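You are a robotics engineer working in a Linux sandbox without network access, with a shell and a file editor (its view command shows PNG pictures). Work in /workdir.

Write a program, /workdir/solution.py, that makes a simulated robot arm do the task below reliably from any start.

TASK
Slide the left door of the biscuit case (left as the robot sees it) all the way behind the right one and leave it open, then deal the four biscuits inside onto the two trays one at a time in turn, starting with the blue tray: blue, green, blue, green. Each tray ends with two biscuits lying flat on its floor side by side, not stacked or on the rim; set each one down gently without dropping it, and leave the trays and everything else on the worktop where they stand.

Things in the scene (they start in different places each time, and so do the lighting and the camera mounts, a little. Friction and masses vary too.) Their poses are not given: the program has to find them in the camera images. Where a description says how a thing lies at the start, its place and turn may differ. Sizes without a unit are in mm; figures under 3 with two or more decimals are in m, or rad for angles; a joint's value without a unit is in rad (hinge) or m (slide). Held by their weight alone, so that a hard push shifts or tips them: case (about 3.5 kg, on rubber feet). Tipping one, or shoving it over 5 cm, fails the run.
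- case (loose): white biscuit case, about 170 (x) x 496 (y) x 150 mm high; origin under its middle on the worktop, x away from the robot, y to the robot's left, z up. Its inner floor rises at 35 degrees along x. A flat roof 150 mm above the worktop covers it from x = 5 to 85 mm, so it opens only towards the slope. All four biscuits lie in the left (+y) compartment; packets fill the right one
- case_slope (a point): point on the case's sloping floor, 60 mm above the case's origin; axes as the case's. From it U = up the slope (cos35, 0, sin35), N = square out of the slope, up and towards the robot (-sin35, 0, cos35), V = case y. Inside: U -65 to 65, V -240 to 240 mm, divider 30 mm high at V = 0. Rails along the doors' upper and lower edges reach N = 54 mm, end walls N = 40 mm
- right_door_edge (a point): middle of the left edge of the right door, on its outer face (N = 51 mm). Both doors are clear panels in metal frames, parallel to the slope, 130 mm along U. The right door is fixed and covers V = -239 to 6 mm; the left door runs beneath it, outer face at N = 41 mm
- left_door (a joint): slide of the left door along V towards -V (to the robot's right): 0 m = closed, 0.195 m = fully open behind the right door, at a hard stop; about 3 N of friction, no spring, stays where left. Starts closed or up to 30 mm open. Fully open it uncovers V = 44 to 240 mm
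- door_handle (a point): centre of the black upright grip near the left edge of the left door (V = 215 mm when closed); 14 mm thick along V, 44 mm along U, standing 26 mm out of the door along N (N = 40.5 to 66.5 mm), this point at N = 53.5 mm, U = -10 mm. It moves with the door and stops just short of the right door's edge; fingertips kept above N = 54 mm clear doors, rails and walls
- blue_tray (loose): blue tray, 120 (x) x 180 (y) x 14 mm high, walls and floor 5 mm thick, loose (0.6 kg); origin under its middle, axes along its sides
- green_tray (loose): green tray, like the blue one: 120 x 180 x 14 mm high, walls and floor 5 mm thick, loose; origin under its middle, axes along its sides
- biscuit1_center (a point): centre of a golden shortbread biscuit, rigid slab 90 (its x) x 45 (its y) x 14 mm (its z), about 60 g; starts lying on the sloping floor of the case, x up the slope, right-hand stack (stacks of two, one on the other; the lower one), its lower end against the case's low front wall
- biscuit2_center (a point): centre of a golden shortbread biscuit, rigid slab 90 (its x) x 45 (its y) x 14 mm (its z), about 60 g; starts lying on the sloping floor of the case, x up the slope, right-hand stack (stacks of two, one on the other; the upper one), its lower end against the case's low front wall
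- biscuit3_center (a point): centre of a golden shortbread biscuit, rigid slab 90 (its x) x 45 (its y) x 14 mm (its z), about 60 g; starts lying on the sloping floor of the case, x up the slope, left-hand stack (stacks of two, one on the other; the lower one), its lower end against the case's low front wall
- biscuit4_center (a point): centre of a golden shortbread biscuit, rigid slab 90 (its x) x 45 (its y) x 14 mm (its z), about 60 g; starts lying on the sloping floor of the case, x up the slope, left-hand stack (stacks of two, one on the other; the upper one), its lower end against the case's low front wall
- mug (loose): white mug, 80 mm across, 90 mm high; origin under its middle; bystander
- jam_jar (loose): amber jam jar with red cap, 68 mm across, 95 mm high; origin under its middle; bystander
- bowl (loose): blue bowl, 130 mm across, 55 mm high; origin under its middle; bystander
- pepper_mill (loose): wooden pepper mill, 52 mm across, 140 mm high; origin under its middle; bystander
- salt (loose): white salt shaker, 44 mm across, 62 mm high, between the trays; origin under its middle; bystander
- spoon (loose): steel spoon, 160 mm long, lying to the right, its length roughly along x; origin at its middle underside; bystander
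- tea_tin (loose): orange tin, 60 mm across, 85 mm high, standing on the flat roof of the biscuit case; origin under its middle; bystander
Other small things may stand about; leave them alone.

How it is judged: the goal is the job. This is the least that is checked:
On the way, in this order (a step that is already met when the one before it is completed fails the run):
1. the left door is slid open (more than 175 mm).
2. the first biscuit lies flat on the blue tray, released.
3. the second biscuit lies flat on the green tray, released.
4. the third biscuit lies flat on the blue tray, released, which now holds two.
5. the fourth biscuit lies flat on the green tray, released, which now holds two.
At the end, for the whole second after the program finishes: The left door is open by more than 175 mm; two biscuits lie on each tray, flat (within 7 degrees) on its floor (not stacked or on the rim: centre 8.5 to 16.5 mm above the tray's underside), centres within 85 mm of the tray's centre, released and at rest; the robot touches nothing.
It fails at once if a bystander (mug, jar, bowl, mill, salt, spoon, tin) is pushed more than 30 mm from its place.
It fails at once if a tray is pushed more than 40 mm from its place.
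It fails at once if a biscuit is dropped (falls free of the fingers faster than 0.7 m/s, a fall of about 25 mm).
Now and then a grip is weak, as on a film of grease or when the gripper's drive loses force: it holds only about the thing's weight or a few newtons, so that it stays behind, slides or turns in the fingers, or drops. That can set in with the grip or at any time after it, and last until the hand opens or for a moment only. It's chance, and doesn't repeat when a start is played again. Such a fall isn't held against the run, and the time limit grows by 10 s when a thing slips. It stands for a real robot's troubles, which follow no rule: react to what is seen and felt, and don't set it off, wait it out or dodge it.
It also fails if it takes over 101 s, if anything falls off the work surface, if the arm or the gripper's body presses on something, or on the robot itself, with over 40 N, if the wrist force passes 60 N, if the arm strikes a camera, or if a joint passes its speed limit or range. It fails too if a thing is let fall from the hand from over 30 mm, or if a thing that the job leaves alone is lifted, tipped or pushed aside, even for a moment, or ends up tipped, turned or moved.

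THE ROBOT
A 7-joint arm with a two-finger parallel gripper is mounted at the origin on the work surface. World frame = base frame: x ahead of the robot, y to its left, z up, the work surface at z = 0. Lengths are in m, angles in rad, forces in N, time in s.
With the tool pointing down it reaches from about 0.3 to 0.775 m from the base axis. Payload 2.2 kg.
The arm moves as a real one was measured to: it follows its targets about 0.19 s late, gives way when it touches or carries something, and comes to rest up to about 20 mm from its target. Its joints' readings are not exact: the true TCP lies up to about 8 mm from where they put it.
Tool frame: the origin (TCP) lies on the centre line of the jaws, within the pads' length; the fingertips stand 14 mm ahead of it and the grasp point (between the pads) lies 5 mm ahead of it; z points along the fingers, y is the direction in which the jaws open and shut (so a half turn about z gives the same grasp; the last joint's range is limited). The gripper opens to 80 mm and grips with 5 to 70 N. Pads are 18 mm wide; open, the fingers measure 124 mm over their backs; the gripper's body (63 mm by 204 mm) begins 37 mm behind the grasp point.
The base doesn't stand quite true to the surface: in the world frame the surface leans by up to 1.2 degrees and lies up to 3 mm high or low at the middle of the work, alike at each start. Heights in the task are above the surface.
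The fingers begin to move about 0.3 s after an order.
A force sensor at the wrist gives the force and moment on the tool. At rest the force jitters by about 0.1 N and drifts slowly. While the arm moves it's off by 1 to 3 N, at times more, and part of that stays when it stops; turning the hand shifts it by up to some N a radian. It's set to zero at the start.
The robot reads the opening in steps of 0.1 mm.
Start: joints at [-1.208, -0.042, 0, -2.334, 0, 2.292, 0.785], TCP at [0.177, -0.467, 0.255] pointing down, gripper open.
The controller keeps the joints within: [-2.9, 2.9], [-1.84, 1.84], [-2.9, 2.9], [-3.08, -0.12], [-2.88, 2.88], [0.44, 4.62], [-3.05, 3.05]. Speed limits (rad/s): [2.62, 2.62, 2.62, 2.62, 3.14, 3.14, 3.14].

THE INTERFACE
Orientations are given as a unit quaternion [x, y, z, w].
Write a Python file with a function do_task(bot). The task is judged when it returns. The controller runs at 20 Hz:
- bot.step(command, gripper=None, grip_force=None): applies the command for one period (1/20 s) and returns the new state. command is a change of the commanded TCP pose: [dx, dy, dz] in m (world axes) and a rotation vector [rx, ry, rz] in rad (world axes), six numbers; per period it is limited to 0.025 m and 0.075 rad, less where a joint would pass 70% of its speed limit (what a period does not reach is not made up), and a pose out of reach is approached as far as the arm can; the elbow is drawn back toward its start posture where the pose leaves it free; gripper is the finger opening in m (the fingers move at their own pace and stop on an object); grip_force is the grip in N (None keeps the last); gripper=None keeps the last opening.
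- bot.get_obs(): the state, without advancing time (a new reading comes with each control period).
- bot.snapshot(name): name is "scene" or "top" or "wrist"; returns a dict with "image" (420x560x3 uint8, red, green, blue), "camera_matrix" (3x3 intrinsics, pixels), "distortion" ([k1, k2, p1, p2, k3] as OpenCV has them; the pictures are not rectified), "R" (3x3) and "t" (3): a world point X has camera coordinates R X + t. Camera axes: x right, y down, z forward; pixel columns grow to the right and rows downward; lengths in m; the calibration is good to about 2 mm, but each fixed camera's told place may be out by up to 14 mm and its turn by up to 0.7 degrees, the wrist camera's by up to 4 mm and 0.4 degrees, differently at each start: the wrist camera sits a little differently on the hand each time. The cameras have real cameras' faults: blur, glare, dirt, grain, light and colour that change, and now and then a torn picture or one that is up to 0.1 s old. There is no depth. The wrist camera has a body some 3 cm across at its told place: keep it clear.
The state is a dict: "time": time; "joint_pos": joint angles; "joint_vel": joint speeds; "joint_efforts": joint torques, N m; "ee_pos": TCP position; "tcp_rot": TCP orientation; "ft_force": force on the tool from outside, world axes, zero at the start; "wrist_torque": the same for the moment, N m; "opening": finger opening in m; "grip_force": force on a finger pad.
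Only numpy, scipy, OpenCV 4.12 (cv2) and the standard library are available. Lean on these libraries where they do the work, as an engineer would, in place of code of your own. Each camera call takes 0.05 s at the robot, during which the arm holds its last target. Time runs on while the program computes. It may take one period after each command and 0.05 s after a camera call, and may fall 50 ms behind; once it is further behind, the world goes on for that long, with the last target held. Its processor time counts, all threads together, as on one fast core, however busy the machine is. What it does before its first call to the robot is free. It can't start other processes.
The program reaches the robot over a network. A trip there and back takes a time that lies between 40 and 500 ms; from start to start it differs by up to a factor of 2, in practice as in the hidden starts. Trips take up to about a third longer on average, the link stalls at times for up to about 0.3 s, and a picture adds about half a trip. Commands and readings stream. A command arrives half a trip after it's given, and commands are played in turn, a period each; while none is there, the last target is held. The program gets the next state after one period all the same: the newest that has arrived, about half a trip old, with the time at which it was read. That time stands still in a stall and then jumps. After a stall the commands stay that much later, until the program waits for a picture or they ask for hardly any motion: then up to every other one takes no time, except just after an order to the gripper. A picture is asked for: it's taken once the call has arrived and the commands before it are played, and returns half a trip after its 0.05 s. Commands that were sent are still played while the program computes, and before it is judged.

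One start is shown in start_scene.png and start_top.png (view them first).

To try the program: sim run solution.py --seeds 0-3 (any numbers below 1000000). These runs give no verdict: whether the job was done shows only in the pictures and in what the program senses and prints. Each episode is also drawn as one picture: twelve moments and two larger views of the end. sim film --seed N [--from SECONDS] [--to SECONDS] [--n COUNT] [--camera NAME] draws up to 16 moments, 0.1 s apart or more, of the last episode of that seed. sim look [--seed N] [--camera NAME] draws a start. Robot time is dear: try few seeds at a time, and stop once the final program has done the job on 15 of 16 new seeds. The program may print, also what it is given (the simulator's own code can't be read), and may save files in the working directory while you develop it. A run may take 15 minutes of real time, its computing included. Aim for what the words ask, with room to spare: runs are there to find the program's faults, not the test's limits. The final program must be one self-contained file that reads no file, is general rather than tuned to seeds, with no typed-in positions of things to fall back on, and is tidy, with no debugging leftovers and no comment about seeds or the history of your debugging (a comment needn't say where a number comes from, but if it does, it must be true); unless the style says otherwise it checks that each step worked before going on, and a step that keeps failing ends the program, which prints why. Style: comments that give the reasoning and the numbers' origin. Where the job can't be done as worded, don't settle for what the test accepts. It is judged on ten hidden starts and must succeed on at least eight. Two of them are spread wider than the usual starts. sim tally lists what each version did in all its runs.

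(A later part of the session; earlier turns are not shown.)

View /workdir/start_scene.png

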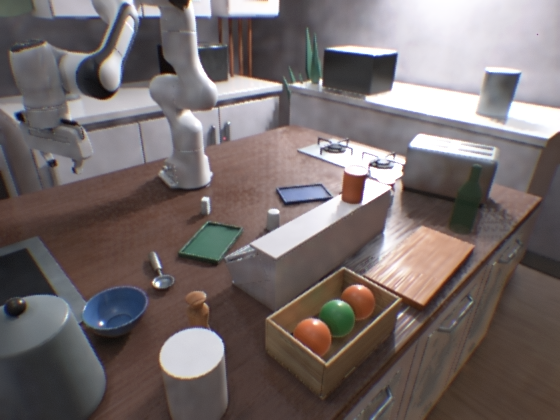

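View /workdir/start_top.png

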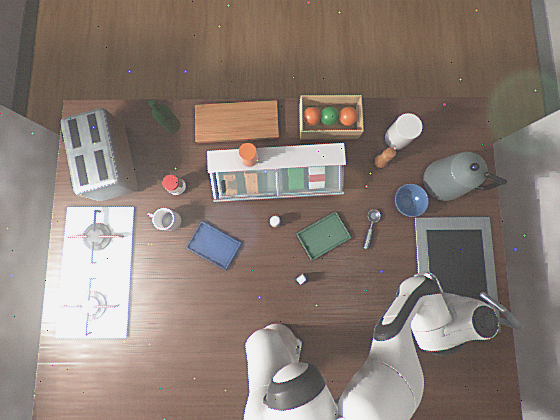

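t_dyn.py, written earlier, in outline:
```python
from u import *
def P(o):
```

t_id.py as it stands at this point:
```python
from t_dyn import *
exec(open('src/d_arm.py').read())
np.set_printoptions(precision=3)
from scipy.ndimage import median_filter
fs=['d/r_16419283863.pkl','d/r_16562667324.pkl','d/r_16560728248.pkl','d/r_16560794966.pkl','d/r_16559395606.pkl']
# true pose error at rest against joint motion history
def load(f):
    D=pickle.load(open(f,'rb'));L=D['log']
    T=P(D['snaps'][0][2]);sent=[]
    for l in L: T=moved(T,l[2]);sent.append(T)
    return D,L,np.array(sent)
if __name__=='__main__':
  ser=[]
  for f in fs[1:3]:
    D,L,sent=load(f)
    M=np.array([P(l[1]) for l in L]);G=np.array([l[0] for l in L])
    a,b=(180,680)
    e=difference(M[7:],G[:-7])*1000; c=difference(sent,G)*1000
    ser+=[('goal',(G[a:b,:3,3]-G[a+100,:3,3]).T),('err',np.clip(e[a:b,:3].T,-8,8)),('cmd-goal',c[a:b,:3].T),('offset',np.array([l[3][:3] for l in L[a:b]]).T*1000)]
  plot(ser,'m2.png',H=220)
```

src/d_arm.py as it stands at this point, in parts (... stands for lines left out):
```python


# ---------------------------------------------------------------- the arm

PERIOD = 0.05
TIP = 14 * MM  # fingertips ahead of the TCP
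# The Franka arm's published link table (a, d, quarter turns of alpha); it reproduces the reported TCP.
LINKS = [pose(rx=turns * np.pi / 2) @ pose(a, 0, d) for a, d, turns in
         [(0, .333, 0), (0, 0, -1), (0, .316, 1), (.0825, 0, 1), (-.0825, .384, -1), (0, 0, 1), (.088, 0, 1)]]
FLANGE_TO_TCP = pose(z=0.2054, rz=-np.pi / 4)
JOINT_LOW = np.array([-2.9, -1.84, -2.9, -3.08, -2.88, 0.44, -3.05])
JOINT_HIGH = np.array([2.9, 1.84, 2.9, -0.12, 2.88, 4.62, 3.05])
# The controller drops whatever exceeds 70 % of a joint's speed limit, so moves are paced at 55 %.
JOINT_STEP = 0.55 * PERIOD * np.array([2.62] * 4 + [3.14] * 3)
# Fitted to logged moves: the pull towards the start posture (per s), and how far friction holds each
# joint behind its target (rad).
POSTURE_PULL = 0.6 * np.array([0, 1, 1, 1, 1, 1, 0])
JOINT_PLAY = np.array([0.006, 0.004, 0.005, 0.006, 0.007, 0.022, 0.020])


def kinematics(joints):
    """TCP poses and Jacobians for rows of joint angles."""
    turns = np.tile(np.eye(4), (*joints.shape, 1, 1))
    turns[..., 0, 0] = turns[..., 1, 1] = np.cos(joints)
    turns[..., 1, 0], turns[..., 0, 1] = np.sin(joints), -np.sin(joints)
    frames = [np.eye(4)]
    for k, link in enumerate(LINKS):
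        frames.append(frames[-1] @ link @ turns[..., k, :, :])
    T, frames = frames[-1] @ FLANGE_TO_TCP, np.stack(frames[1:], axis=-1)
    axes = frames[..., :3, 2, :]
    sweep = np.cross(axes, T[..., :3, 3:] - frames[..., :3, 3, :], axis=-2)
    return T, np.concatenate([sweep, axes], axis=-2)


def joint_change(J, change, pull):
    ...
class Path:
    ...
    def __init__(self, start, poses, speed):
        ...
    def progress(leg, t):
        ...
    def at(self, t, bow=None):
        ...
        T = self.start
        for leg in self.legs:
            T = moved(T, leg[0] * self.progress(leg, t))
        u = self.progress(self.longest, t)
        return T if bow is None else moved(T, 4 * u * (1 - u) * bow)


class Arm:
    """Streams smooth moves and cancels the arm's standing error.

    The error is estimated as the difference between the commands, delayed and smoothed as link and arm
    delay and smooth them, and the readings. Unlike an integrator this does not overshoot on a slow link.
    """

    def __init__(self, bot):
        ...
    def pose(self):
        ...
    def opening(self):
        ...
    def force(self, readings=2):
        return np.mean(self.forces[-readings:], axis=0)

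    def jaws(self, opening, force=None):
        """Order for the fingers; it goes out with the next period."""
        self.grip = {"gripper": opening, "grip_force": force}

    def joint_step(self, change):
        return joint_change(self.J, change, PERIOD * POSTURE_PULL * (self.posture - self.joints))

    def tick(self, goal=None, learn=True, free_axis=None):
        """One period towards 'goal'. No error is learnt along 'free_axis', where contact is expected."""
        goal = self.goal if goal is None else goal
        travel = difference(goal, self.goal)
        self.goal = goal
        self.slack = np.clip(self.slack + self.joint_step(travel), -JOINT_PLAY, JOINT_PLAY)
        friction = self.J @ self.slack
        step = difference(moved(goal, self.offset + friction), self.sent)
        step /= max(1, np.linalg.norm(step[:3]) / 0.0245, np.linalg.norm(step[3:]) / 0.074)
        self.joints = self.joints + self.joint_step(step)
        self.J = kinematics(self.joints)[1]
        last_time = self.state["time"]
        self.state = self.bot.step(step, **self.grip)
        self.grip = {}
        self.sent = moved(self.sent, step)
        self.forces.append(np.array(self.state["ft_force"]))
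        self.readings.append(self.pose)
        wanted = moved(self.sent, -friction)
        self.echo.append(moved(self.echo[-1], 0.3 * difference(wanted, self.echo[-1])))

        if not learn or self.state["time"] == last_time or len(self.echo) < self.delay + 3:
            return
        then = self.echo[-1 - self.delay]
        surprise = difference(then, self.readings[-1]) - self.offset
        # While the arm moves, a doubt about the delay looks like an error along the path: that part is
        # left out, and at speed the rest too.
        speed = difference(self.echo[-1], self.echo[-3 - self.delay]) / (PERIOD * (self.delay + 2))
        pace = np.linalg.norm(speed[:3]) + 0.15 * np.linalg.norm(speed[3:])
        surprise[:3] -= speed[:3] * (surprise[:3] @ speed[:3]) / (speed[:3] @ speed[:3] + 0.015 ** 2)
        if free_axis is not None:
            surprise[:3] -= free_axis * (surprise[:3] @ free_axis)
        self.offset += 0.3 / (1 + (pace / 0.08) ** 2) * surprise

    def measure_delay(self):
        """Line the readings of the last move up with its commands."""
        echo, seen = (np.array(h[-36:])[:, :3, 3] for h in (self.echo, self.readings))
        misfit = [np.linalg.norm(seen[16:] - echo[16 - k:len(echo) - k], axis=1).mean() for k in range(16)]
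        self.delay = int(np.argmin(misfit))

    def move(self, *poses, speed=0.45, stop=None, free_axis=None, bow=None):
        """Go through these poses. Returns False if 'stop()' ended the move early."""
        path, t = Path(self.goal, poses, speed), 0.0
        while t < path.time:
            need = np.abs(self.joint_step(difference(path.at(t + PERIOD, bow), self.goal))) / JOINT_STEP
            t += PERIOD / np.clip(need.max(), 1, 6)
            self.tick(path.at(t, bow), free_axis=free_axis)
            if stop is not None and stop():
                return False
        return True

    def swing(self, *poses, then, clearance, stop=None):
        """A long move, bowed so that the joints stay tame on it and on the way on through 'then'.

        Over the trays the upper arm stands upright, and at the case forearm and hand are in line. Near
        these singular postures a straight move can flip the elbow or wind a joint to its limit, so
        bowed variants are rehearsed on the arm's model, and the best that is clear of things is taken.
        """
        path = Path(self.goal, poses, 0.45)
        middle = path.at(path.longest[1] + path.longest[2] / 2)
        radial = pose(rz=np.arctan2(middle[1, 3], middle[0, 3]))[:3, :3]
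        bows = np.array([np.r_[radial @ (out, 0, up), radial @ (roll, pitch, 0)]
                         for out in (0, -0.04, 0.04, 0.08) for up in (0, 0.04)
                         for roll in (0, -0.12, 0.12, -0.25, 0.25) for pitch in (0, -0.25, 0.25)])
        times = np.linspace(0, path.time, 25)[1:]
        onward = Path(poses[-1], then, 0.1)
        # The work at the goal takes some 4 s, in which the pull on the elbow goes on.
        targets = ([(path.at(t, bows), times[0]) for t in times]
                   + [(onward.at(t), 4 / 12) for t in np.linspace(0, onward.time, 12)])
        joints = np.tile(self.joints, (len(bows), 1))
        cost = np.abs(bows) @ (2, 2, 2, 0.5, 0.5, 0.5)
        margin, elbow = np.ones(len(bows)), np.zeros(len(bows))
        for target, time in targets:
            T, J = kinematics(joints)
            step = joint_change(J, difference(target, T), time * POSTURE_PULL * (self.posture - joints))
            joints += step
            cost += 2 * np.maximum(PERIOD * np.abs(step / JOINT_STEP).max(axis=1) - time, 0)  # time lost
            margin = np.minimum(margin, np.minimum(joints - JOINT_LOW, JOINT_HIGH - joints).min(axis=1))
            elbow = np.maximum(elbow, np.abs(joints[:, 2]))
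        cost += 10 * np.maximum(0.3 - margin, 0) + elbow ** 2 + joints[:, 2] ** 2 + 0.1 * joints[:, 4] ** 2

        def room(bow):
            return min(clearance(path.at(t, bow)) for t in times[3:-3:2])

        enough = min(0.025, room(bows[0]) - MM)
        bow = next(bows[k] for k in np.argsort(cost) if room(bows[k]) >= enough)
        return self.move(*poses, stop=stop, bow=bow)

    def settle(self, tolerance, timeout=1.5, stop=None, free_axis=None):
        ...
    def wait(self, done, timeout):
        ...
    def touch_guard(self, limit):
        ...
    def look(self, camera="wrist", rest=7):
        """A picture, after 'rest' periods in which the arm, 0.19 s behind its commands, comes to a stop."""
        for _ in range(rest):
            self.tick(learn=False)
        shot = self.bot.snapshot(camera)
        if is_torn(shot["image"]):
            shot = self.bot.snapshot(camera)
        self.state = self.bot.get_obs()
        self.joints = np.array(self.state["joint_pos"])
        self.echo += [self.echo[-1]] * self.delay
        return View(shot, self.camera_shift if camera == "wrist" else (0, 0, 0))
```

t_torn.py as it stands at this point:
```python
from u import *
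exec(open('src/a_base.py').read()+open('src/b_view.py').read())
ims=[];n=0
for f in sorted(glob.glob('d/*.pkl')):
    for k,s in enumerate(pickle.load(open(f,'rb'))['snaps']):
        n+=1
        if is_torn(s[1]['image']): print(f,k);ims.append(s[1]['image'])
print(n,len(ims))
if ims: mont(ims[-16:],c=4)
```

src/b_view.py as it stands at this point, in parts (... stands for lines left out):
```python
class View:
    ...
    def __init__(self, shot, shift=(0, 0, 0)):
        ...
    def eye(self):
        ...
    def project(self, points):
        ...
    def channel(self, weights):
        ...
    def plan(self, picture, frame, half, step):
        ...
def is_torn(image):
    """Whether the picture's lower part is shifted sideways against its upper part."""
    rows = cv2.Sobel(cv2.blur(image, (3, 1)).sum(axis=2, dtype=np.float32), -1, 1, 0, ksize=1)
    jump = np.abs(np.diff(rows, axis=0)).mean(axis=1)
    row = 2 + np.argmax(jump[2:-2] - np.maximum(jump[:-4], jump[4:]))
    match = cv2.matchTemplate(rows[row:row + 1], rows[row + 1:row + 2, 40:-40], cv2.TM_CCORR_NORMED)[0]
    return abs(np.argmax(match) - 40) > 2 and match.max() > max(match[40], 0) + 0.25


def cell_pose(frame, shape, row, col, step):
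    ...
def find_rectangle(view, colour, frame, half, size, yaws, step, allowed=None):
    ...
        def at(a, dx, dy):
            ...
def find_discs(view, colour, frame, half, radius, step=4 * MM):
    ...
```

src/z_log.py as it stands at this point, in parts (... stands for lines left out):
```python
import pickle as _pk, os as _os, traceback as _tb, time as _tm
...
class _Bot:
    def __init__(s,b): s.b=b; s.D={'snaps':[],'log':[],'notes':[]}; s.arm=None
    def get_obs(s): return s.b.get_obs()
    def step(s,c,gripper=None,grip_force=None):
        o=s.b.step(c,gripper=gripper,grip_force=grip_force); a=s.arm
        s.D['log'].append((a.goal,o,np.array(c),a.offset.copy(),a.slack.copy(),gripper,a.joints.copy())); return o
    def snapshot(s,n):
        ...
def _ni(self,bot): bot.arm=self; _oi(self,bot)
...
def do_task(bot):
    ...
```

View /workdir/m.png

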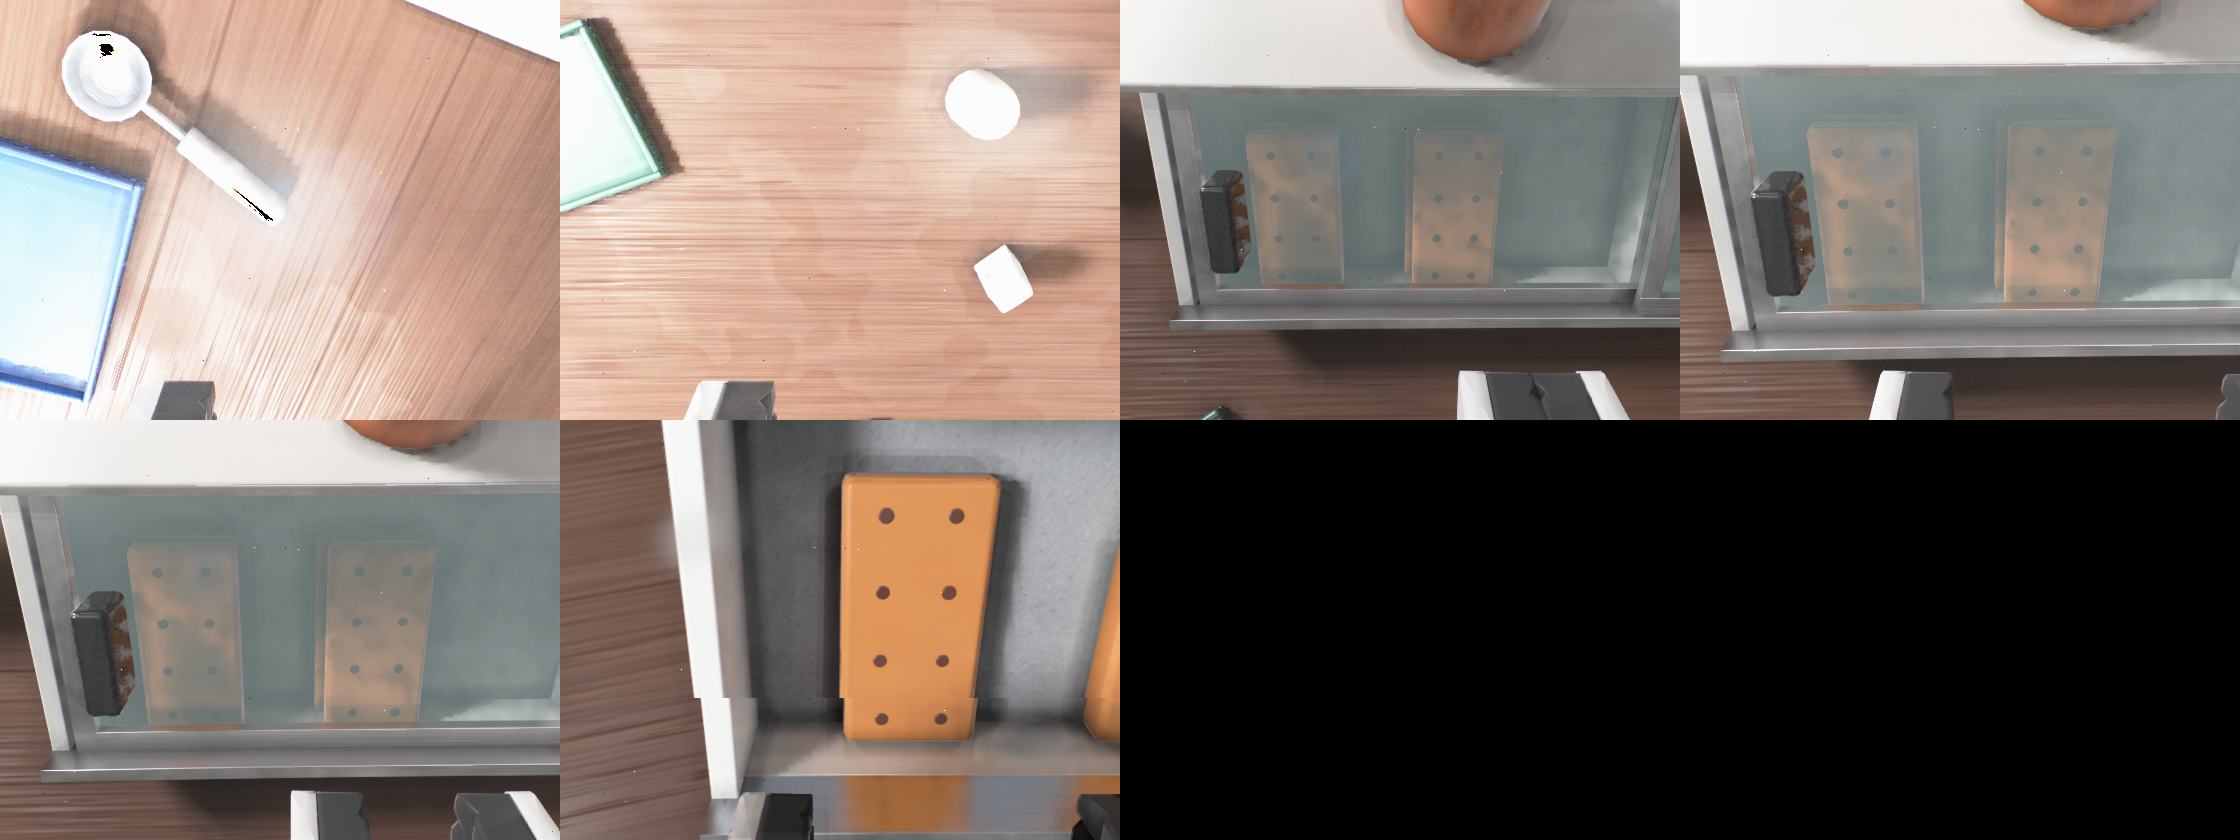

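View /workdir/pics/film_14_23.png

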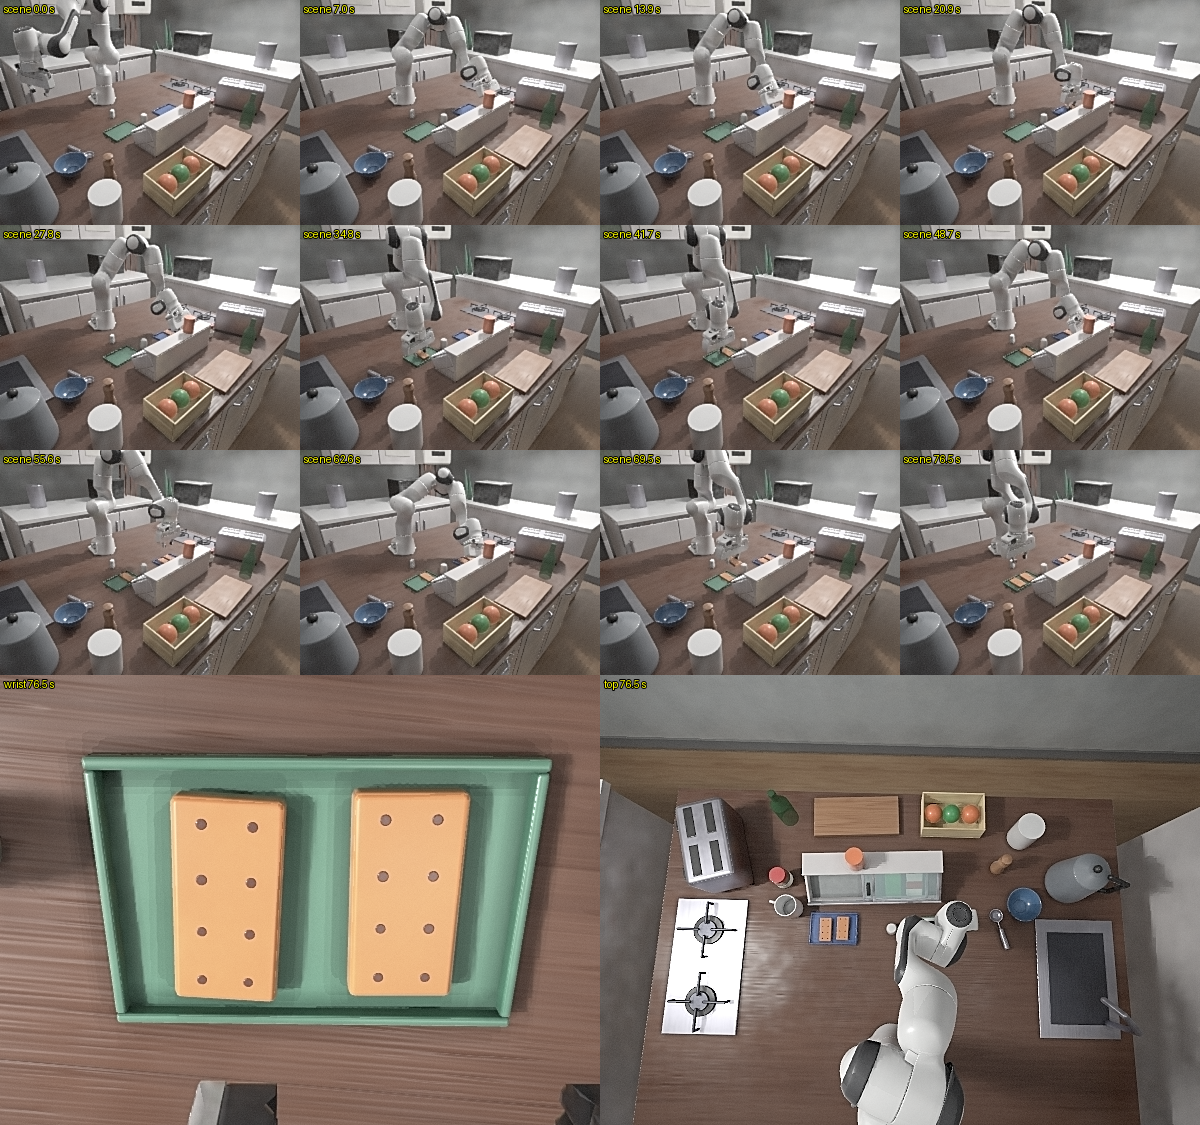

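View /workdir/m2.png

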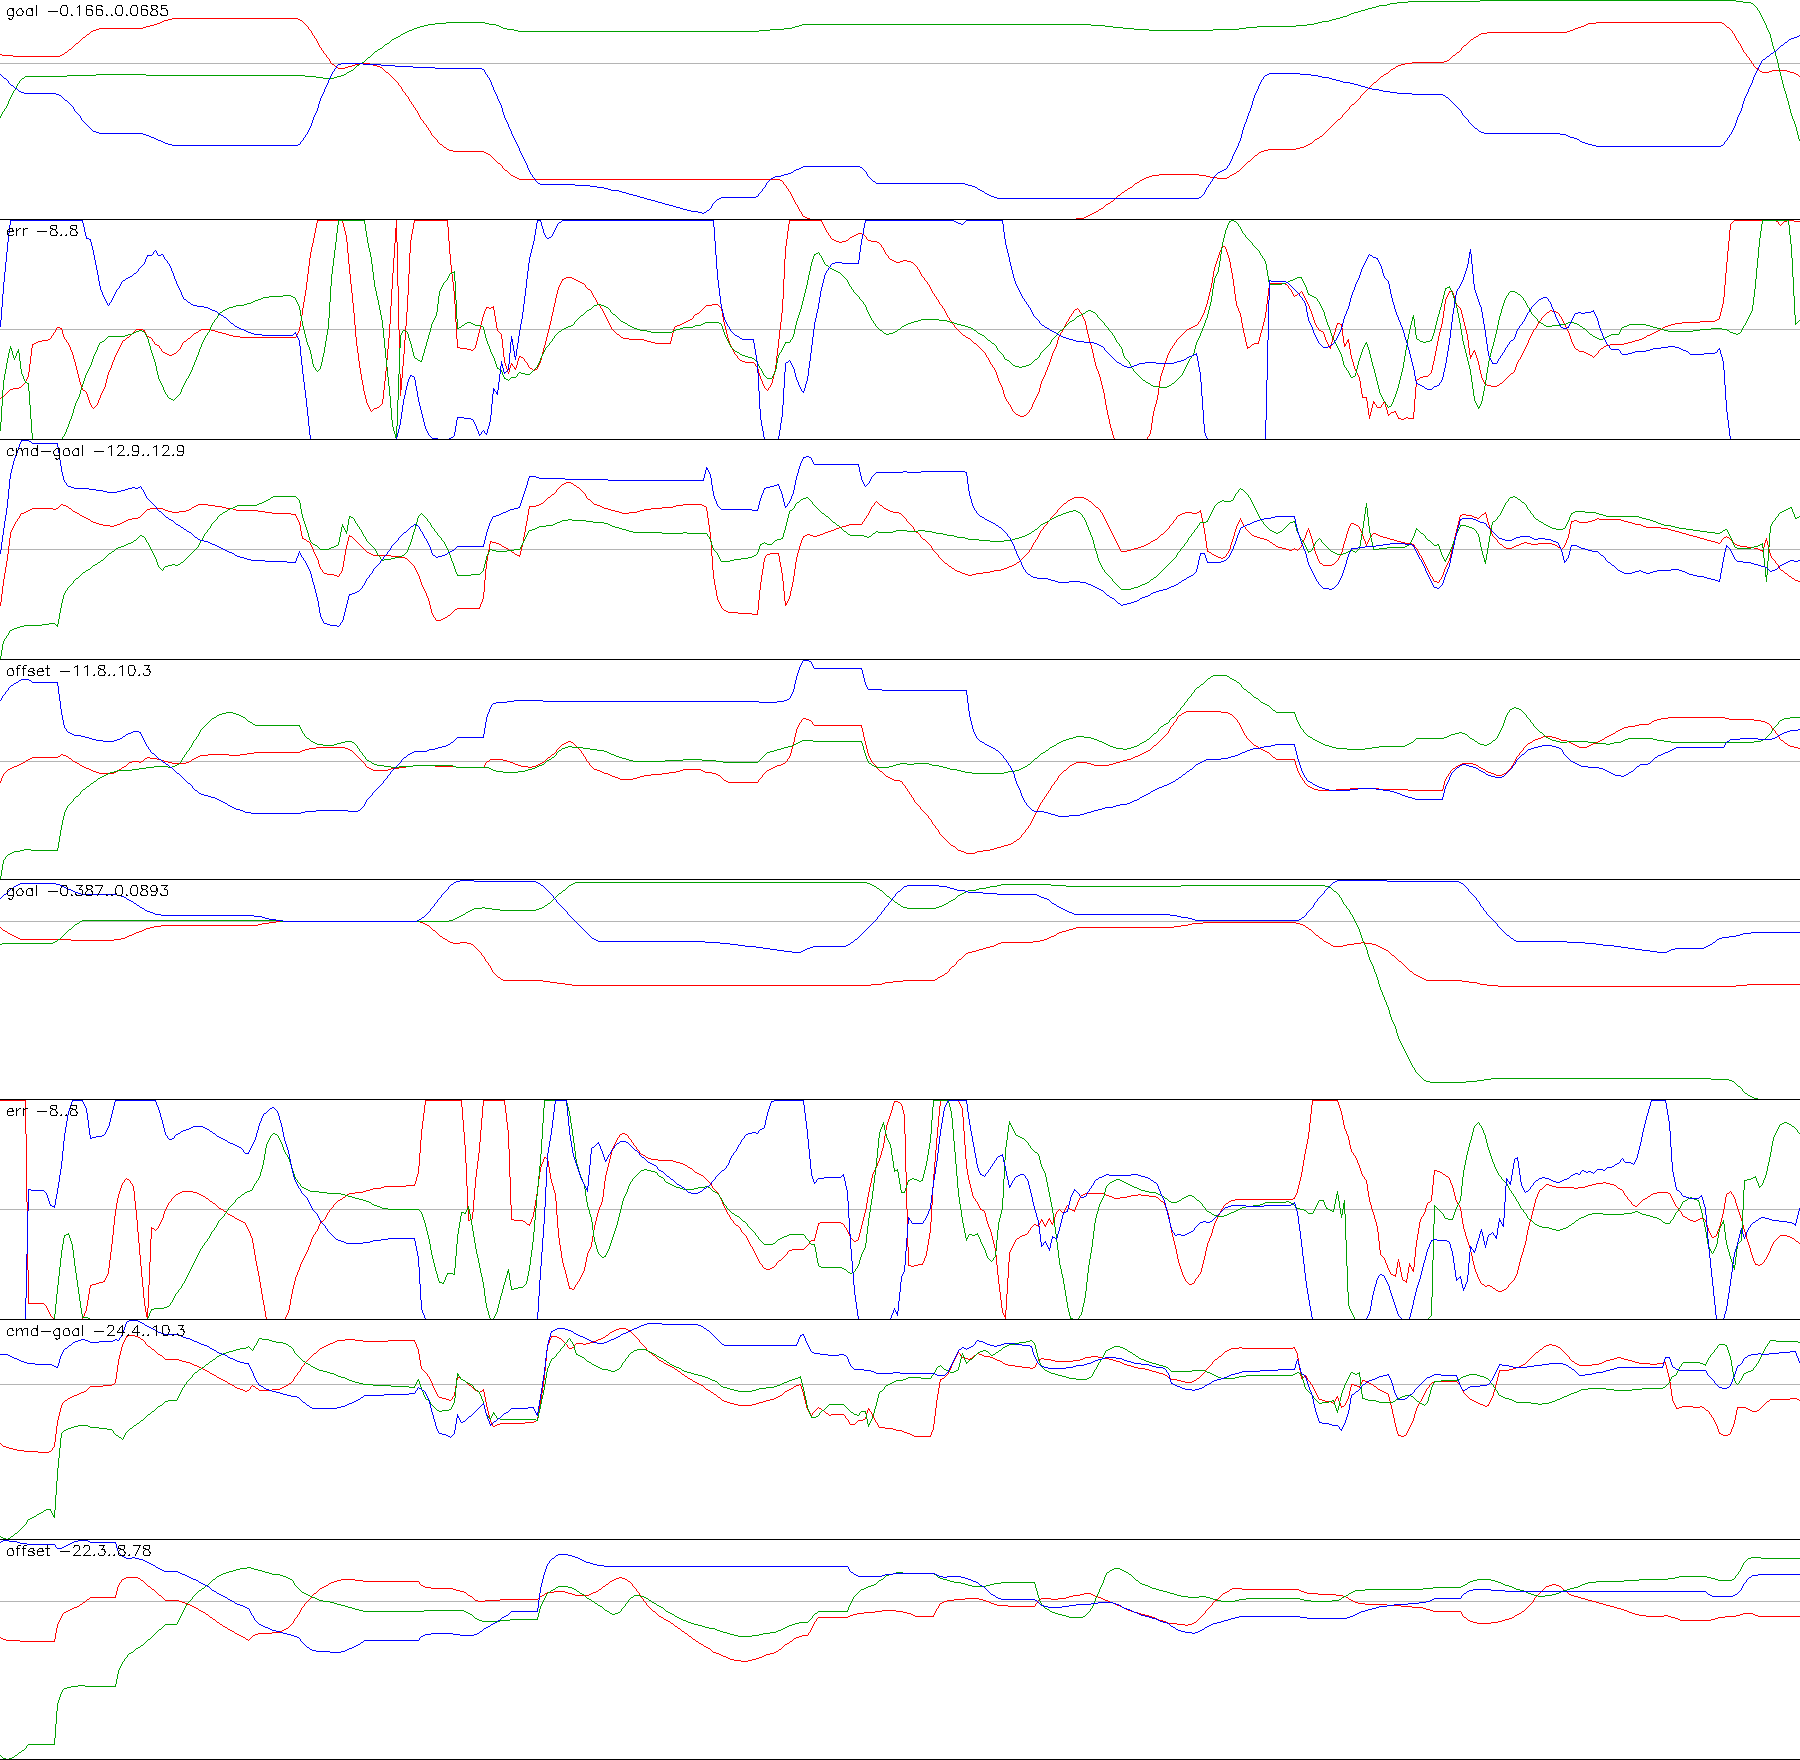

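```bash
cd /workdir; cat > t_id2.py <<'E'
from t_id import *
from scipy.signal import savgol_filter
rows=[]
for r,f in enumerate(fs):
    D,L,sent=load(f);n=len(L)
    t=np.array([l[1]['time'] for l in L]);q=np.array([l[1]['joint_pos'] for l in L]);v=np.array([l[1]['joint_vel'] for l in L])
    M=np.array([P(l[1]) for l in L]);dt=t-np.arange(n)*.05;jit=dt-median_filter(dt,21,mode='nearest')
    a=savgol_filter(v,5,2,deriv=1,delta=.05,axis=0)
    F=np.array([l[1]['ft_force'] for l in L]);ok=np.ones(n,bool)
    cuts=[s[4] for s in D['snaps']]
    for c in cuts: ok[max(c-3,0):c+10]=False
    ok[cuts[1]+25:cuts[2]]=False
    for i in np.where(abs(jit)>.04)[0]: ok[max(i-8,0):i+25]=False
    for i in np.where(np.linalg.norm(F-median_filter(F,(41,1)),axis=1)>3)[0]: ok[max(i-4,0):i+4]=False
    J=kinematics(q)[1];spd=np.linalg.norm(np.einsum('nij,nj->ni',J[:,:3],v),axis=1)
    ok&=((abs(v)>.006).sum(1)==7)&(spd<.2);ok[:15]=False
    idx=np.where(ok)[0]
    E=np.array([difference(sent[idx-k],M[idx]) for k in range(12)])
    rows.append((r,E,J[idx],v[idx],a[idx],jit[idx]));print(len(idx))
KQ=np.array([40,30,50,25,35,25,10.])
W=np.array([1000]*3+[150]*3)
def res(p,mode):
    out=[]
    for r,E,J,v,a,jit in rows:
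        d=np.clip(p[-5+r]-jit*20,0,10.99);k=d.astype(int);n=np.arange(len(k));fr=(d-k)[:,None]
        e=E[k,n]*(1-fr)+E[k+1,n]*fr
        tq=p[:7]*np.sign(v)+p[7:14]*v+p[14:21]*a*(mode>1)+J[:,2]*p[21]/30
        K=np.eye(7)+(np.swapaxes(J,1,2)@(np.repeat(p[22:24],3)[:,None]*J))/KQ[:,None]*(mode>0)
        tq=tq+np.einsum('nji,nj->ni',J,np.repeat(p[24:26],3)*np.einsum('nij,nj->ni',J,v))/KQ*(mode>0)
        out.append((e-(J@np.linalg.solve(K,tq[...,None]))[...,0])*W)
    return np.concatenate(out)
x0=np.r_[[.01]*7,[.12]*7,[.005]*7,.1,100,2,10,.3,[4]*5]
for mode in (0,1,2):
    r=least_squares(lambda p:res(p,mode).ravel(),x0,x_scale=x0,loss='soft_l1')
    print(mode,'f',r.x[:7],'\n tau',r.x[7:14],'\n m',r.x[14:21],'\n',r.x[21:],'\n med',np.median(abs(res(r.x,mode)),0))
E
python3 t_id2.py
```

```text
98
133
103
106
39
0 f [-0.     0.011  0.     0.009  0.009  0.01   0.018] 
 tau [0.043 0.051 0.041 0.061 0.028 0.051 0.028] 
 m [-0.005  0.001  0.008  0.007  0.007  0.002  0.005] 
 [ 0.214 75.84   0.799  5.617  0.838  6.787  5.555  6.104  5.753  6.624] 
 med [2.619 3.502 3.016 1.019 1.087 0.816]
1 f [0.008 0.036 0.012 0.04  0.021 0.037 0.046] 
 tau [ 0.045  0.098 -0.004  0.164 -0.002 -0.024 -0.004] 
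 m [ 1.719  3.576 -2.515  0.559  5.555 -0.653  3.873] 
 [  1.826 401.174  12.497  -3.473   0.474   6.425   5.747   6.077   5.92    6.408] 
 med [1.562 1.97  1.911 0.878 0.788 0.742]
2 f [0.007 0.035 0.011 0.041 0.018 0.037 0.041] 
 tau [0.085 0.142 0.04  0.191 0.033 0.01  0.028] 
 m [ 0.004  0.022 -0.005 -0.007 -0.008 -0.002 -0.008] 
 [  1.766 379.47   10.93    9.061   0.893   5.588   5.045   5.303   5.151   5.636] 
 med [1.597 1.769 1.17  0.9   0.619 0.655]
```

```bash
cd /workdir; cat > t_id3.py <<'E'
from t_id import *
import sys
KQ=np.array([40,30,50,25,35,25,10.])
runs=[]
for r,f in enumerate(fs):
    D,L,sent=load(f);n=len(L)
    t=np.array([l[1]['time'] for l in L]);q=np.array([l[1]['joint_pos'] for l in L])
    M=np.array([P(l[1]) for l in L]);dt=t-np.arange(n)*.05;jit=dt-median_filter(dt,21,mode='nearest')
    F=np.array([l[1]['ft_force'] for l in L]);ok=np.ones(n,bool);cuts=[s[4] for s in D['snaps']]
    for c in cuts: ok[max(c-3,0):c+8]=False
    ok[cuts[1]+25:cuts[2]+10]=False
    for i in np.where(abs(jit)>.04)[0]: ok[max(i-8,0):i+25]=False
    for i in np.where(np.linalg.norm(F-median_filter(F,(41,1)),axis=1)>3)[0]: ok[max(i-4,0):i+25]=False
    Q0=D['snaps'][0][2]['joint_pos'];qd=Q0.copy();QD=[];idx=[]
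    for i in range(n):
        for rep in range(5 if i in cuts else 1):
            T,J=kinematics(qd);pull=.05*POSTURE_PULL*(Q0-qd)+.05*(q[min(i+8,n-1)]-qd)
            qd=qd+joint_change(J,difference(sent[i] if rep==(4 if i in cuts else 0) else sent[max(i-1,0)],T),pull)
            T,J=kinematics(qd);qd=qd+joint_change(J,difference(sent[i] if rep==(4 if i in cuts else 0) else sent[max(i-1,0)],T),0*qd);QD.append(qd)
        idx.append(len(QD)-1)
    QD=np.array(QD);runs.append((QD,kinematics(QD)[1],np.array(idx),jit,ok,M))
def plant(QD,Js,p):
    K=len(p);f=p[:,:7]*KQ;q=np.tile(QD[0],(K,1));v=np.zeros((K,7));out=[];I=np.eye(7)
    for c,J in zip(QD,Js):
        Gp,Gr=J[:3].T@J[:3],J[3:].T@J[3:]
        S=I*KQ+p[:,14,None,None]*Gp+p[:,15,None,None]*Gr
        Mm=(I*p[:,18,None,None]+p[:,19,None,None]*Gp)*20
        B=I*(p[:,7:14]*KQ)[:,None]+p[:,16,None,None]*Gp+p[:,17,None,None]*Gr+Mm+S*.025
        t=(S@(c-q)[...,None]+Mm@v[...,None])[...,0]-J[2]*p[:,20,None]
        for it in range(4):
            for j in range(7):
                r=t[:,j]-(B[:,j]*v).sum(1)+B[:,j,j]*v[:,j];v[:,j]=(r-np.clip(r,-f[:,j],f[:,j]))/B[:,j,j]
        q=q+v*.05;out.append(q)
    return np.array(out)
def one(a):
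    r,p=a;QD,Js,idx,jit,ok,M=runs[r];qm=plant(QD,Js,p);n=np.where(ok)[0][::2];R=[]
    for k in range(len(p)):
        x=idx[n]-p[k,21+r]+jit[n]*20;qq=np.array([np.interp(x,np.arange(len(qm)),qm[:,k,j]) for j in range(7)]).T
        T,J=kinematics(qq);spd=np.linalg.norm(np.gradient(M[:,:3,3],axis=0),axis=1)[n]*20
        R.append(difference(T,M[n])*[1000,1000,1000,150,150,150]/(1+spd/.1)[:,None])
    return np.array(R)
from multiprocessing import Pool
pool=Pool(4)
def many(p): return np.concatenate(pool.map(one,[(r,p) for r in range(5)]),axis=1)
x0=np.r_[.008,.036,.012,.04,.02,.037,.044,.1,.2,.1,.2,.09,.08,.1,400,15,30,2,.1,2,1.5,[4.5]*5]
def jac(x):
    h=x0*.04;R=many(np.vstack([x+np.diag(h),x-np.diag(h)])).reshape(2,len(x),-1);return ((R[0]-R[1])/(2*h[:,None])).T
r=least_squares(lambda x:many(x[None]).ravel(),x0,jac,x_scale=x0,loss='soft_l1',max_nfev=25,bounds=(x0*.05,np.inf))
print(repr(r.x));e=many(r.x[None])[0];print(np.median(abs(e),0),np.percentile(abs(e),90,axis=0))
plot([('p',np.clip(e[:1200,:3].T,-8,8)),('r',np.clip(e[:1200,3:].T,-8,8))],'m.png',H=400)
E
time OMP_NUM_THREADS=1 python3 t_id3.py
```

View /workdir/m.png

```text
array([  0.018,   0.021,   0.023,   0.036,   0.019,   0.036,   0.054,   0.089,   0.196,   0.072,   0.248,   0.093,   0.072,   0.089, 378.284,  17.048,  33.555,   2.053,   0.11 ,   4.365,   1.667,
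         4.917,   4.643,   4.659,   4.634,   5.12 ])
[0.731 0.892 1.003 0.42  0.417 0.338] [2.625 5.64  2.95  1.168 1.187 1.033]

real	0m26.357s
user	1m3.858s
sys	0m0.368s
```

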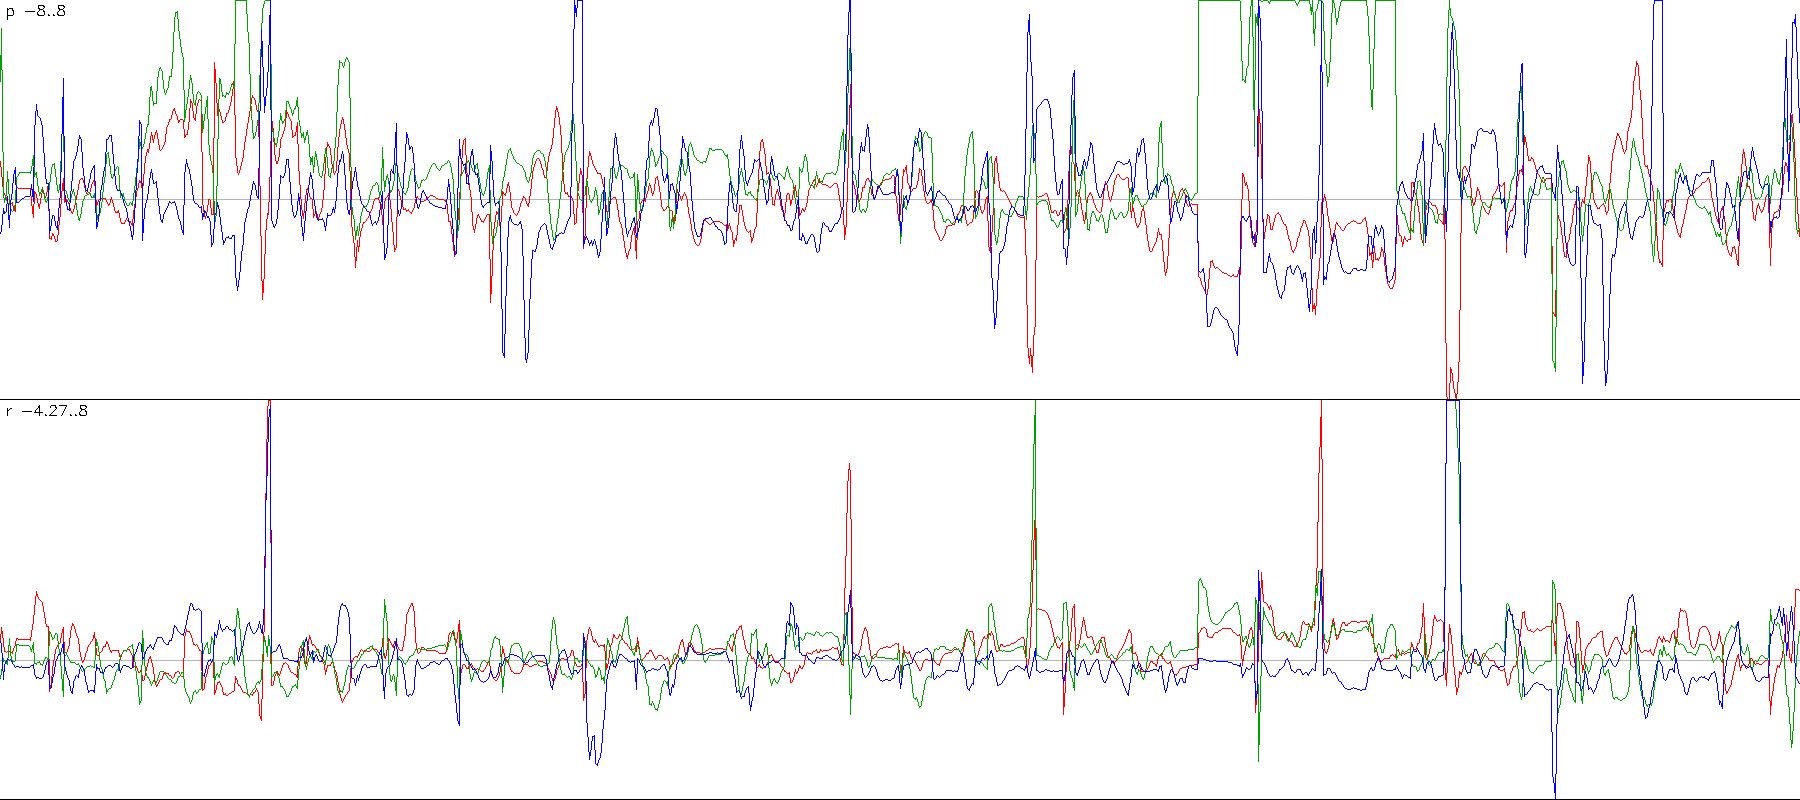

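```bash
cd /workdir; cp src/d_arm.py old_arm.py; python3 - <<'E'
def sub(f,a,b):
    s=open(f).read(); assert a in s,a; open(f,'w').write(s.replace(a,b))
f='src/d_arm.py';s=open(f).read()
a=s.index('# The controller drops whatever');b=s.index('def kinematics')
s=s[:a]+'''# The controller drops whatever exceeds 70 % of a joint's speed limit. Moves are paced at 50 %, and with
# their corrections they stay within 60 %.
JOINT_STEP = 0.5 * PERIOD * np.array([2.62] * 4 + [3.14] * 3)
POSTURE_PULL = 0.6 * np.array([0, 1, 1, 1, 1, 1, 0])  # per s, towards the start posture; fitted to logged moves


'''+s[b:]
a=s.index('class Arm:');b=s.index('    @property\n    def pose')
s=s[:a]+'''class ArmModel:
    """How the arm answers its commands: springs and dampers at the joints and the tool, and dry friction.

    The numbers are a least-squares fit to logged runs, which the model follows to about 1 mm.
    """
    JOINT_SPRING = np.diag([40, 30, 50, 25, 35, 25, 10.0])            # N m / rad
    JOINT_DAMPER = np.diag([3.6, 5.9, 3.6, 6.2, 3.3, 1.8, 0.9])       # N m s / rad
    FRICTION = np.array([0.72, 0.63, 1.15, 0.9, 0.67, 0.9, 0.54])     # N m
    TOOL_SPRING, TOOL_DAMPER = np.repeat([380, 17.0], 3), np.repeat([34, 2.0], 3)
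    JOINT_INERTIA, TOOL_MASS, SAG = 0.11 * np.eye(7), np.repeat([4.4, 0], 3), 1.7  # kg m^2, kg, N

    def __init__(self, joints):
        self.posture = np.array(joints)
        self.targets, self.joints, self.speeds = self.posture.copy(), self.posture.copy(), np.zeros(7)
        self.target_pose, self.J = kinematics(self.targets)
        self.pose = self.target_pose

    def target_step(self, change, pull=0):
        return joint_change(self.J, change, pull + PERIOD * POSTURE_PULL * (self.posture - self.targets))

    def command(self, target_pose, joint_error):
        """Take a new target; 'joint_error' keeps the model's elbow where the real one is."""
        self.targets = self.targets + self.target_step(difference(target_pose, self.target_pose), 0.04 * joint_error)
        self.target_pose, self.J = kinematics(self.targets)

    def advance(self):
        """One implicit time step; the joints' friction is solved for in turn (Gauss-Seidel)."""
        J, v = self.J, self.speeds
        spring = self.JOINT_SPRING + J.T * self.TOOL_SPRING @ J
        inertia = (self.JOINT_INERTIA + J.T * self.TOOL_MASS @ J) / PERIOD
        drag = self.JOINT_DAMPER + J.T * self.TOOL_DAMPER @ J + inertia + spring * PERIOD / 2
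        drive = spring @ (self.targets - self.joints) + inertia @ v - self.SAG * J[2]
        for j in 4 * list(range(7)):
            torque = drive[j] - drag[j] @ v + drag[j, j] * v[j]
            v[j] = (torque - min(max(torque, -self.FRICTION[j]), self.FRICTION[j])) / drag[j, j]
        self.joints = self.joints + v * PERIOD
        self.pose = kinematics(self.joints)[0]


class Arm:
    """Streams smooth moves and makes the soft, sticky arm follow them closely.

    Readings come too late for a tight loop, so the loop is closed around a model of the arm (a Smith
    predictor), and the readings only correct what the model gets wrong.
    """

    def __init__(self, bot):
        self.bot = bot
        self.state = bot.get_obs()
        self.model = ArmModel(self.state["joint_pos"])
        self.goal = self.trail = self.sent = self.model.pose  # wanted now, wanted 0.1 s ago, sum of all commands
        self.forecasts = [(self.model.pose, self.model.joints)] * 20
        self.readings = []
        self.delay = 5             # periods from the model's forecast to the reading of the same moment
        self.offset = np.zeros(6)  # forecast minus reading
        self.trim = np.zeros(6)    # integral part of the loop
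        self.grip = {}
        self.forces = [np.array(self.state["ft_force"])]
        self.camera_shift = np.zeros(3)

'''+s[b:]
a=s.index('    def joint_step');b=s.index('    def swing')
s=s[:a]+'''    def tick(self, goal=None, learn=True, free_axis=None):
        """One period towards 'goal'. No error is learnt along 'free_axis', where contact is expected."""
        model = self.model
        error = difference(moved(self.trail, self.offset), model.pose)
        self.goal = self.goal if goal is None else goal
        self.trail = moved(self.trail, TR * difference(self.goal, self.trail))
        step = difference(moved(self.goal, self.offset + self.trim + KP * error), self.sent)
        excess = max(np.linalg.norm(step[:3]) / 0.025, np.linalg.norm(step[3:]) / 0.075,
                     np.abs(model.target_step(step) / (1.2 * JOINT_STEP)).max())
        if excess > 1:
            step /= excess
        else:
            self.trim += KI * error
        last_time = self.state["time"]
        self.state = self.bot.step(step, **self.grip)
        self.grip = {}
        self.sent = moved(self.sent, step)
        self.forces.append(np.array(self.state["ft_force"]))
        self.readings.append(self.pose)

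        then, joints_then = self.forecasts[-self.delay]
        fresh = self.state["time"] > last_time  # not so while the link stalls
        model.command(self.sent, fresh * (self.state["joint_pos"] - joints_then))
        model.advance()
        self.forecasts.append((model.pose, model.joints))
        if not (learn and fresh):
            return
        surprise = difference(then, self.readings[-1]) - self.offset
        # While the arm moves, a doubt about the delay looks like an error along the path: that part is
        # left out, and at speed the rest too.
        speed = difference(self.forecasts[1 - self.delay][0], self.forecasts[-5 - self.delay][0]) / (6 * PERIOD)
        pace = np.linalg.norm(speed[:3]) + 0.15 * np.linalg.norm(speed[3:])
        surprise[:3] -= speed[:3] * (surprise[:3] @ speed[:3]) / (speed[:3] @ speed[:3] + 0.015 ** 2)
        if free_axis is not None:
            surprise[:3] -= free_axis * (surprise[:3] @ free_axis)
        self.offset += KO / (1 + (pace / 0.08) ** 2) * surprise

    def measure_delay(self):
        """Line the readings of the last move up with the forecasts."""
        seen = np.array(self.readings[-25:])[:, :3, 3]
        told = np.array([T[:3, 3] for T, _ in self.forecasts[-41:]])
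        self.delay = min(range(2, 16), key=lambda k: np.median(np.linalg.norm(seen - told[16 - k:-k], axis=1)))

    def move(self, *poses, speed=0.45, stop=None, bow=None, **learning):
        """Go through these poses. Returns False if 'stop()' ended the move early."""
        path, t = Path(self.goal, poses, speed), 0.0
        while t < path.time:
            need = np.abs(self.model.target_step(difference(path.at(t + PERIOD, bow), self.goal))) / JOINT_STEP
            t += PERIOD / np.clip(need.max(), 1, 6)
            self.tick(path.at(t, bow), **learning)
            if stop is not None and stop():
                return False
        return True

'''+s[b:]
s=s.replace('np.tile(self.joints, (len','np.tile(self.model.targets, (len').replace('(self.posture - joints)','(self.model.posture - joints)')
s=s.replace('''        self.joints = np.array(self.state["joint_pos"])
        self.echo += [self.echo[-1]] * self.delay
''','''        for _ in range(self.delay):  # the time that the picture took
            self.model.advance()
            self.forecasts.append((self.model.pose, self.model.joints))
''')
s=s.replace('PERIOD = 0.05\n','PERIOD = 0.05\nTR, KP, KI, KO = .4, .5, .25, .25\n')
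open(f,'w').write(s)
sub('src/b_view.py','''rows[row:row + 1], rows[row + 1:row + 2, 40:-40], cv2.TM_CCORR_NORMED)[0]''','''rows[row - 1:row], rows[row + 2:row + 3, 40:-40], cv2.TM_CCORR_NORMED)[0]''')
sub('src/b_view.py','abs(np.argmax(match) - 40) > 2 and match.max() > max(match[40], 0) + 0.25','match.max() > max(match[38:43].max() + 0.25, 0.6)')
sub('src/z_log.py','a.slack.copy(),gripper,a.joints.copy()','a.trim.copy(),gripper,a.model.joints.copy()')
E
python3 t_torn.py
cat > t_ctl.py <<'E'
from t_dyn import *
import sys
np.set_printoptions(precision=2)
new=open('src/d_arm.py').read();exec(new)
G0=dict(globals());OLD=dict(G0);exec(open('old_arm.py').read(),OLD)
Q0=np.array([-1.208,-0.042,0,-2.334,0,2.292,0.785])
class Mock:
    def __init__(s,r,D):
        s.m=m=ArmModel(Q0);m.FRICTION=m.FRICTION*r.uniform(.8,1.2,7);m.JOINT_DAMPER=m.JOINT_DAMPER*r.uniform(.85,1.15,7);m.SAG=r.uniform(1,2.5)
        s.t=0;s.h=[Q0]*20;s.D=D;s.T=m.pose;s.lost=0
    def get_obs(s):
        q=s.h[-1-s.D];T=kinematics(q)[0];return dict(time=s.t,joint_pos=q,ee_pos=T[:3,3],tcp_rot=Rotation.from_matrix(T[:3,:3]).as_quat(),ft_force=np.zeros(3),opening=0)
    def step(s,d,**k):
        k=max(1,abs(s.m.target_step(d)/JOINT_STEP/1.4).max());s.lost+=np.linalg.norm(d[:3])*(1-1/k)
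        s.T=moved(s.T,d/k);s.m.command(s.T,0);s.m.advance();s.h.append(s.m.joints);s.t+=.05;return s.get_obs()
    def snapshot(s,n):
        s.v=np.linalg.norm(s.m.J[:3]@s.m.speeds)
        for _ in range(s.D): s.m.advance();s.h.append(s.m.joints);s.t+=.05
        return dict(image=np.zeros((20,100,3),np.uint8),camera_matrix=np.eye(3),distortion=np.zeros(5),R=np.eye(3),t=np.zeros(3))
def tips(F,u,v,n,roll=0,pitch=0): return F@pose(u*MM,v*MM,n*MM)@pose(rx=roll)@pose(ry=-pitch)@pose(z=TIP)@DOWN
def run(a):
    seed,g=a;r=np.random.default_rng(seed);cy=r.uniform(-.3,.25)
    S=pose(r.uniform(.58,.68),r.uniform(-.1,.1),.012,rz=cy)@SLOPE;b=Mock(r,r.integers(4,8))
    if g: globals().update(zip(('TR','KP','KI','KO'),g));arm=Arm(b)
    else: arm=OLD['Arm'](b)
    cl=lambda T:1;out=[]
    arm.swing(tips(S,-20,140,110),then=[tips(S,-20,140,10)],clearance=cl);arm.measure_delay();arm.look()
    def lower(H):
        t0=b.t;arm.move(H@pose(z=-.017),speed=.12);arm.settle(.0015,1.2,free_axis=H[:3,2]);n=len(b.h)
        arm.move(H,speed=.045);arm.settle(.0013,1);t=b.t-t0;arm.wait(lambda:0,.4)
        e=apply(inv(H),kinematics(np.array(b.h[n:]))[0][:,:3,3])*1000
        out.append((t,np.linalg.norm(e[:,:2],axis=1).max(),e[:,2].max(),np.linalg.norm(e[-1]),b.v*1000))
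    for sg in (1,-1):
        H=tips(S,-22,145+40*sg,10,0,.05);arm.swing(H@pose(z=-.075),then=[H],clearance=cl);arm.look();lower(H)
        T=pose(r.uniform(.35,.47),sg*r.uniform(.2,.3),0,rz=r.uniform(-1,1));H2=tips(T,0,35,8)
        arm.swing(H@pose(z=-.1),tips(T,8,-21,145),then=[H2],clearance=cl);arm.look();lower(H2);arm.move(H2@pose(z=-.14))
    return np.c_[out,[b.lost*1000]*4,[abs(arm.delay-b.D)]*4,[b.t]*4]
if __name__=='__main__':
  from multiprocessing import Pool
  for g in [None,(.4,.5,.25,.25),(.3,.5,.25,.25),(.3,1,.3,.25),(.3,0,.2,.25),(.3,1,.45,.25),(.3,1,.3,.15),(.3,1,.3,.4),(.3,1.6,.5,.25),(.25,1,.3,.25)]:
    R=np.vstack(Pool(4).map(run,[(i,g) for i in range(16)]));print(g,'t,lat,over,final,v,lost,dD,T',R.mean(0),np.percentile(R,95,axis=0))
E
OMP_NUM_THREADS=1 python3 t_ctl.py
```

```text
d/r_15560850618.pkl 5
d/r_16419283863.pkl 6
d/r_16419283863.pkl 9
d/r_16560794966.pkl 12
d/r_16560794966.pkl 13
129 5
None t,lat,over,final,v,lost,dD,T [ 3.31  2.72  0.5   1.38 14.29  2.94  1.   27.07] [ 4.45  4.99  2.21  3.34 21.92 27.65  1.   29.35]
(0.4, 0.5, 0.25, 0.25) t,lat,over,final,v,lost,dD,T [ 2.54  2.82  1.13  1.38 15.54  0.01  0.   24.17] [ 3.15  3.91  1.85  2.26 37.02  0.17  0.   26.66]
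(0.3, 0.5, 0.25, 0.25) t,lat,over,final,v,lost,dD,T [ 2.59  2.4   0.52  0.93 17.87  0.29  0.   24.3 ] [ 3.49  3.81  1.39  1.74 31.29  3.92  0.   26.83]
(0.3, 1, 0.3, 0.25) t,lat,over,final,v,lost,dD,T [ 2.47  1.74  0.35  0.7  21.05  0.    0.   23.83] [ 3.34  3.16  1.24  1.63 37.1   0.    0.   26.25]
(0.3, 0, 0.2, 0.25) t,lat,over,final,v,lost,dD,T [ 2.89  3.36  1.06  1.53 32.43  1.61  0.   25.54] [ 3.99  5.    2.1   3.11 62.13 21.92  0.   28.41]
(0.3, 1, 0.45, 0.25) t,lat,over,final,v,lost,dD,T [ 2.43  1.86  0.56  0.89 28.47  0.    0.   23.7 ] [ 3.2   3.09  1.38  1.68 50.44  0.    0.   26.26]
(0.3, 1, 0.3, 0.15) t,lat,over,final,v,lost,dD,T [ 2.47  1.74  0.33  0.71 20.88  0.    0.   23.83] [ 3.35  3.13  1.15  1.59 36.86  0.    0.   26.25]
(0.3, 1, 0.3, 0.4) t,lat,over,final,v,lost,dD,T [ 2.46  1.76  0.35  0.69 20.78  0.02  0.   23.86] [ 3.29  3.15  1.4   1.64 37.    0.22  0.   26.28]
(0.3, 1.6, 0.5, 0.25) t,lat,over,final,v,lost,dD,T [ 2.41  1.34  0.27  0.58 28.01  0.03  0.   23.6 ] [ 3.29  2.59  1.18  1.43 45.15  0.4   0.   26.18]
(0.25, 1, 0.3, 0.25) t,lat,over,final,v,lost,dD,T [ 2.73  1.55  0.12  0.47 30.35  0.    0.   24.95] [ 3.65  2.97  0.98  1.52 49.9   0.    0.   27.52]
```

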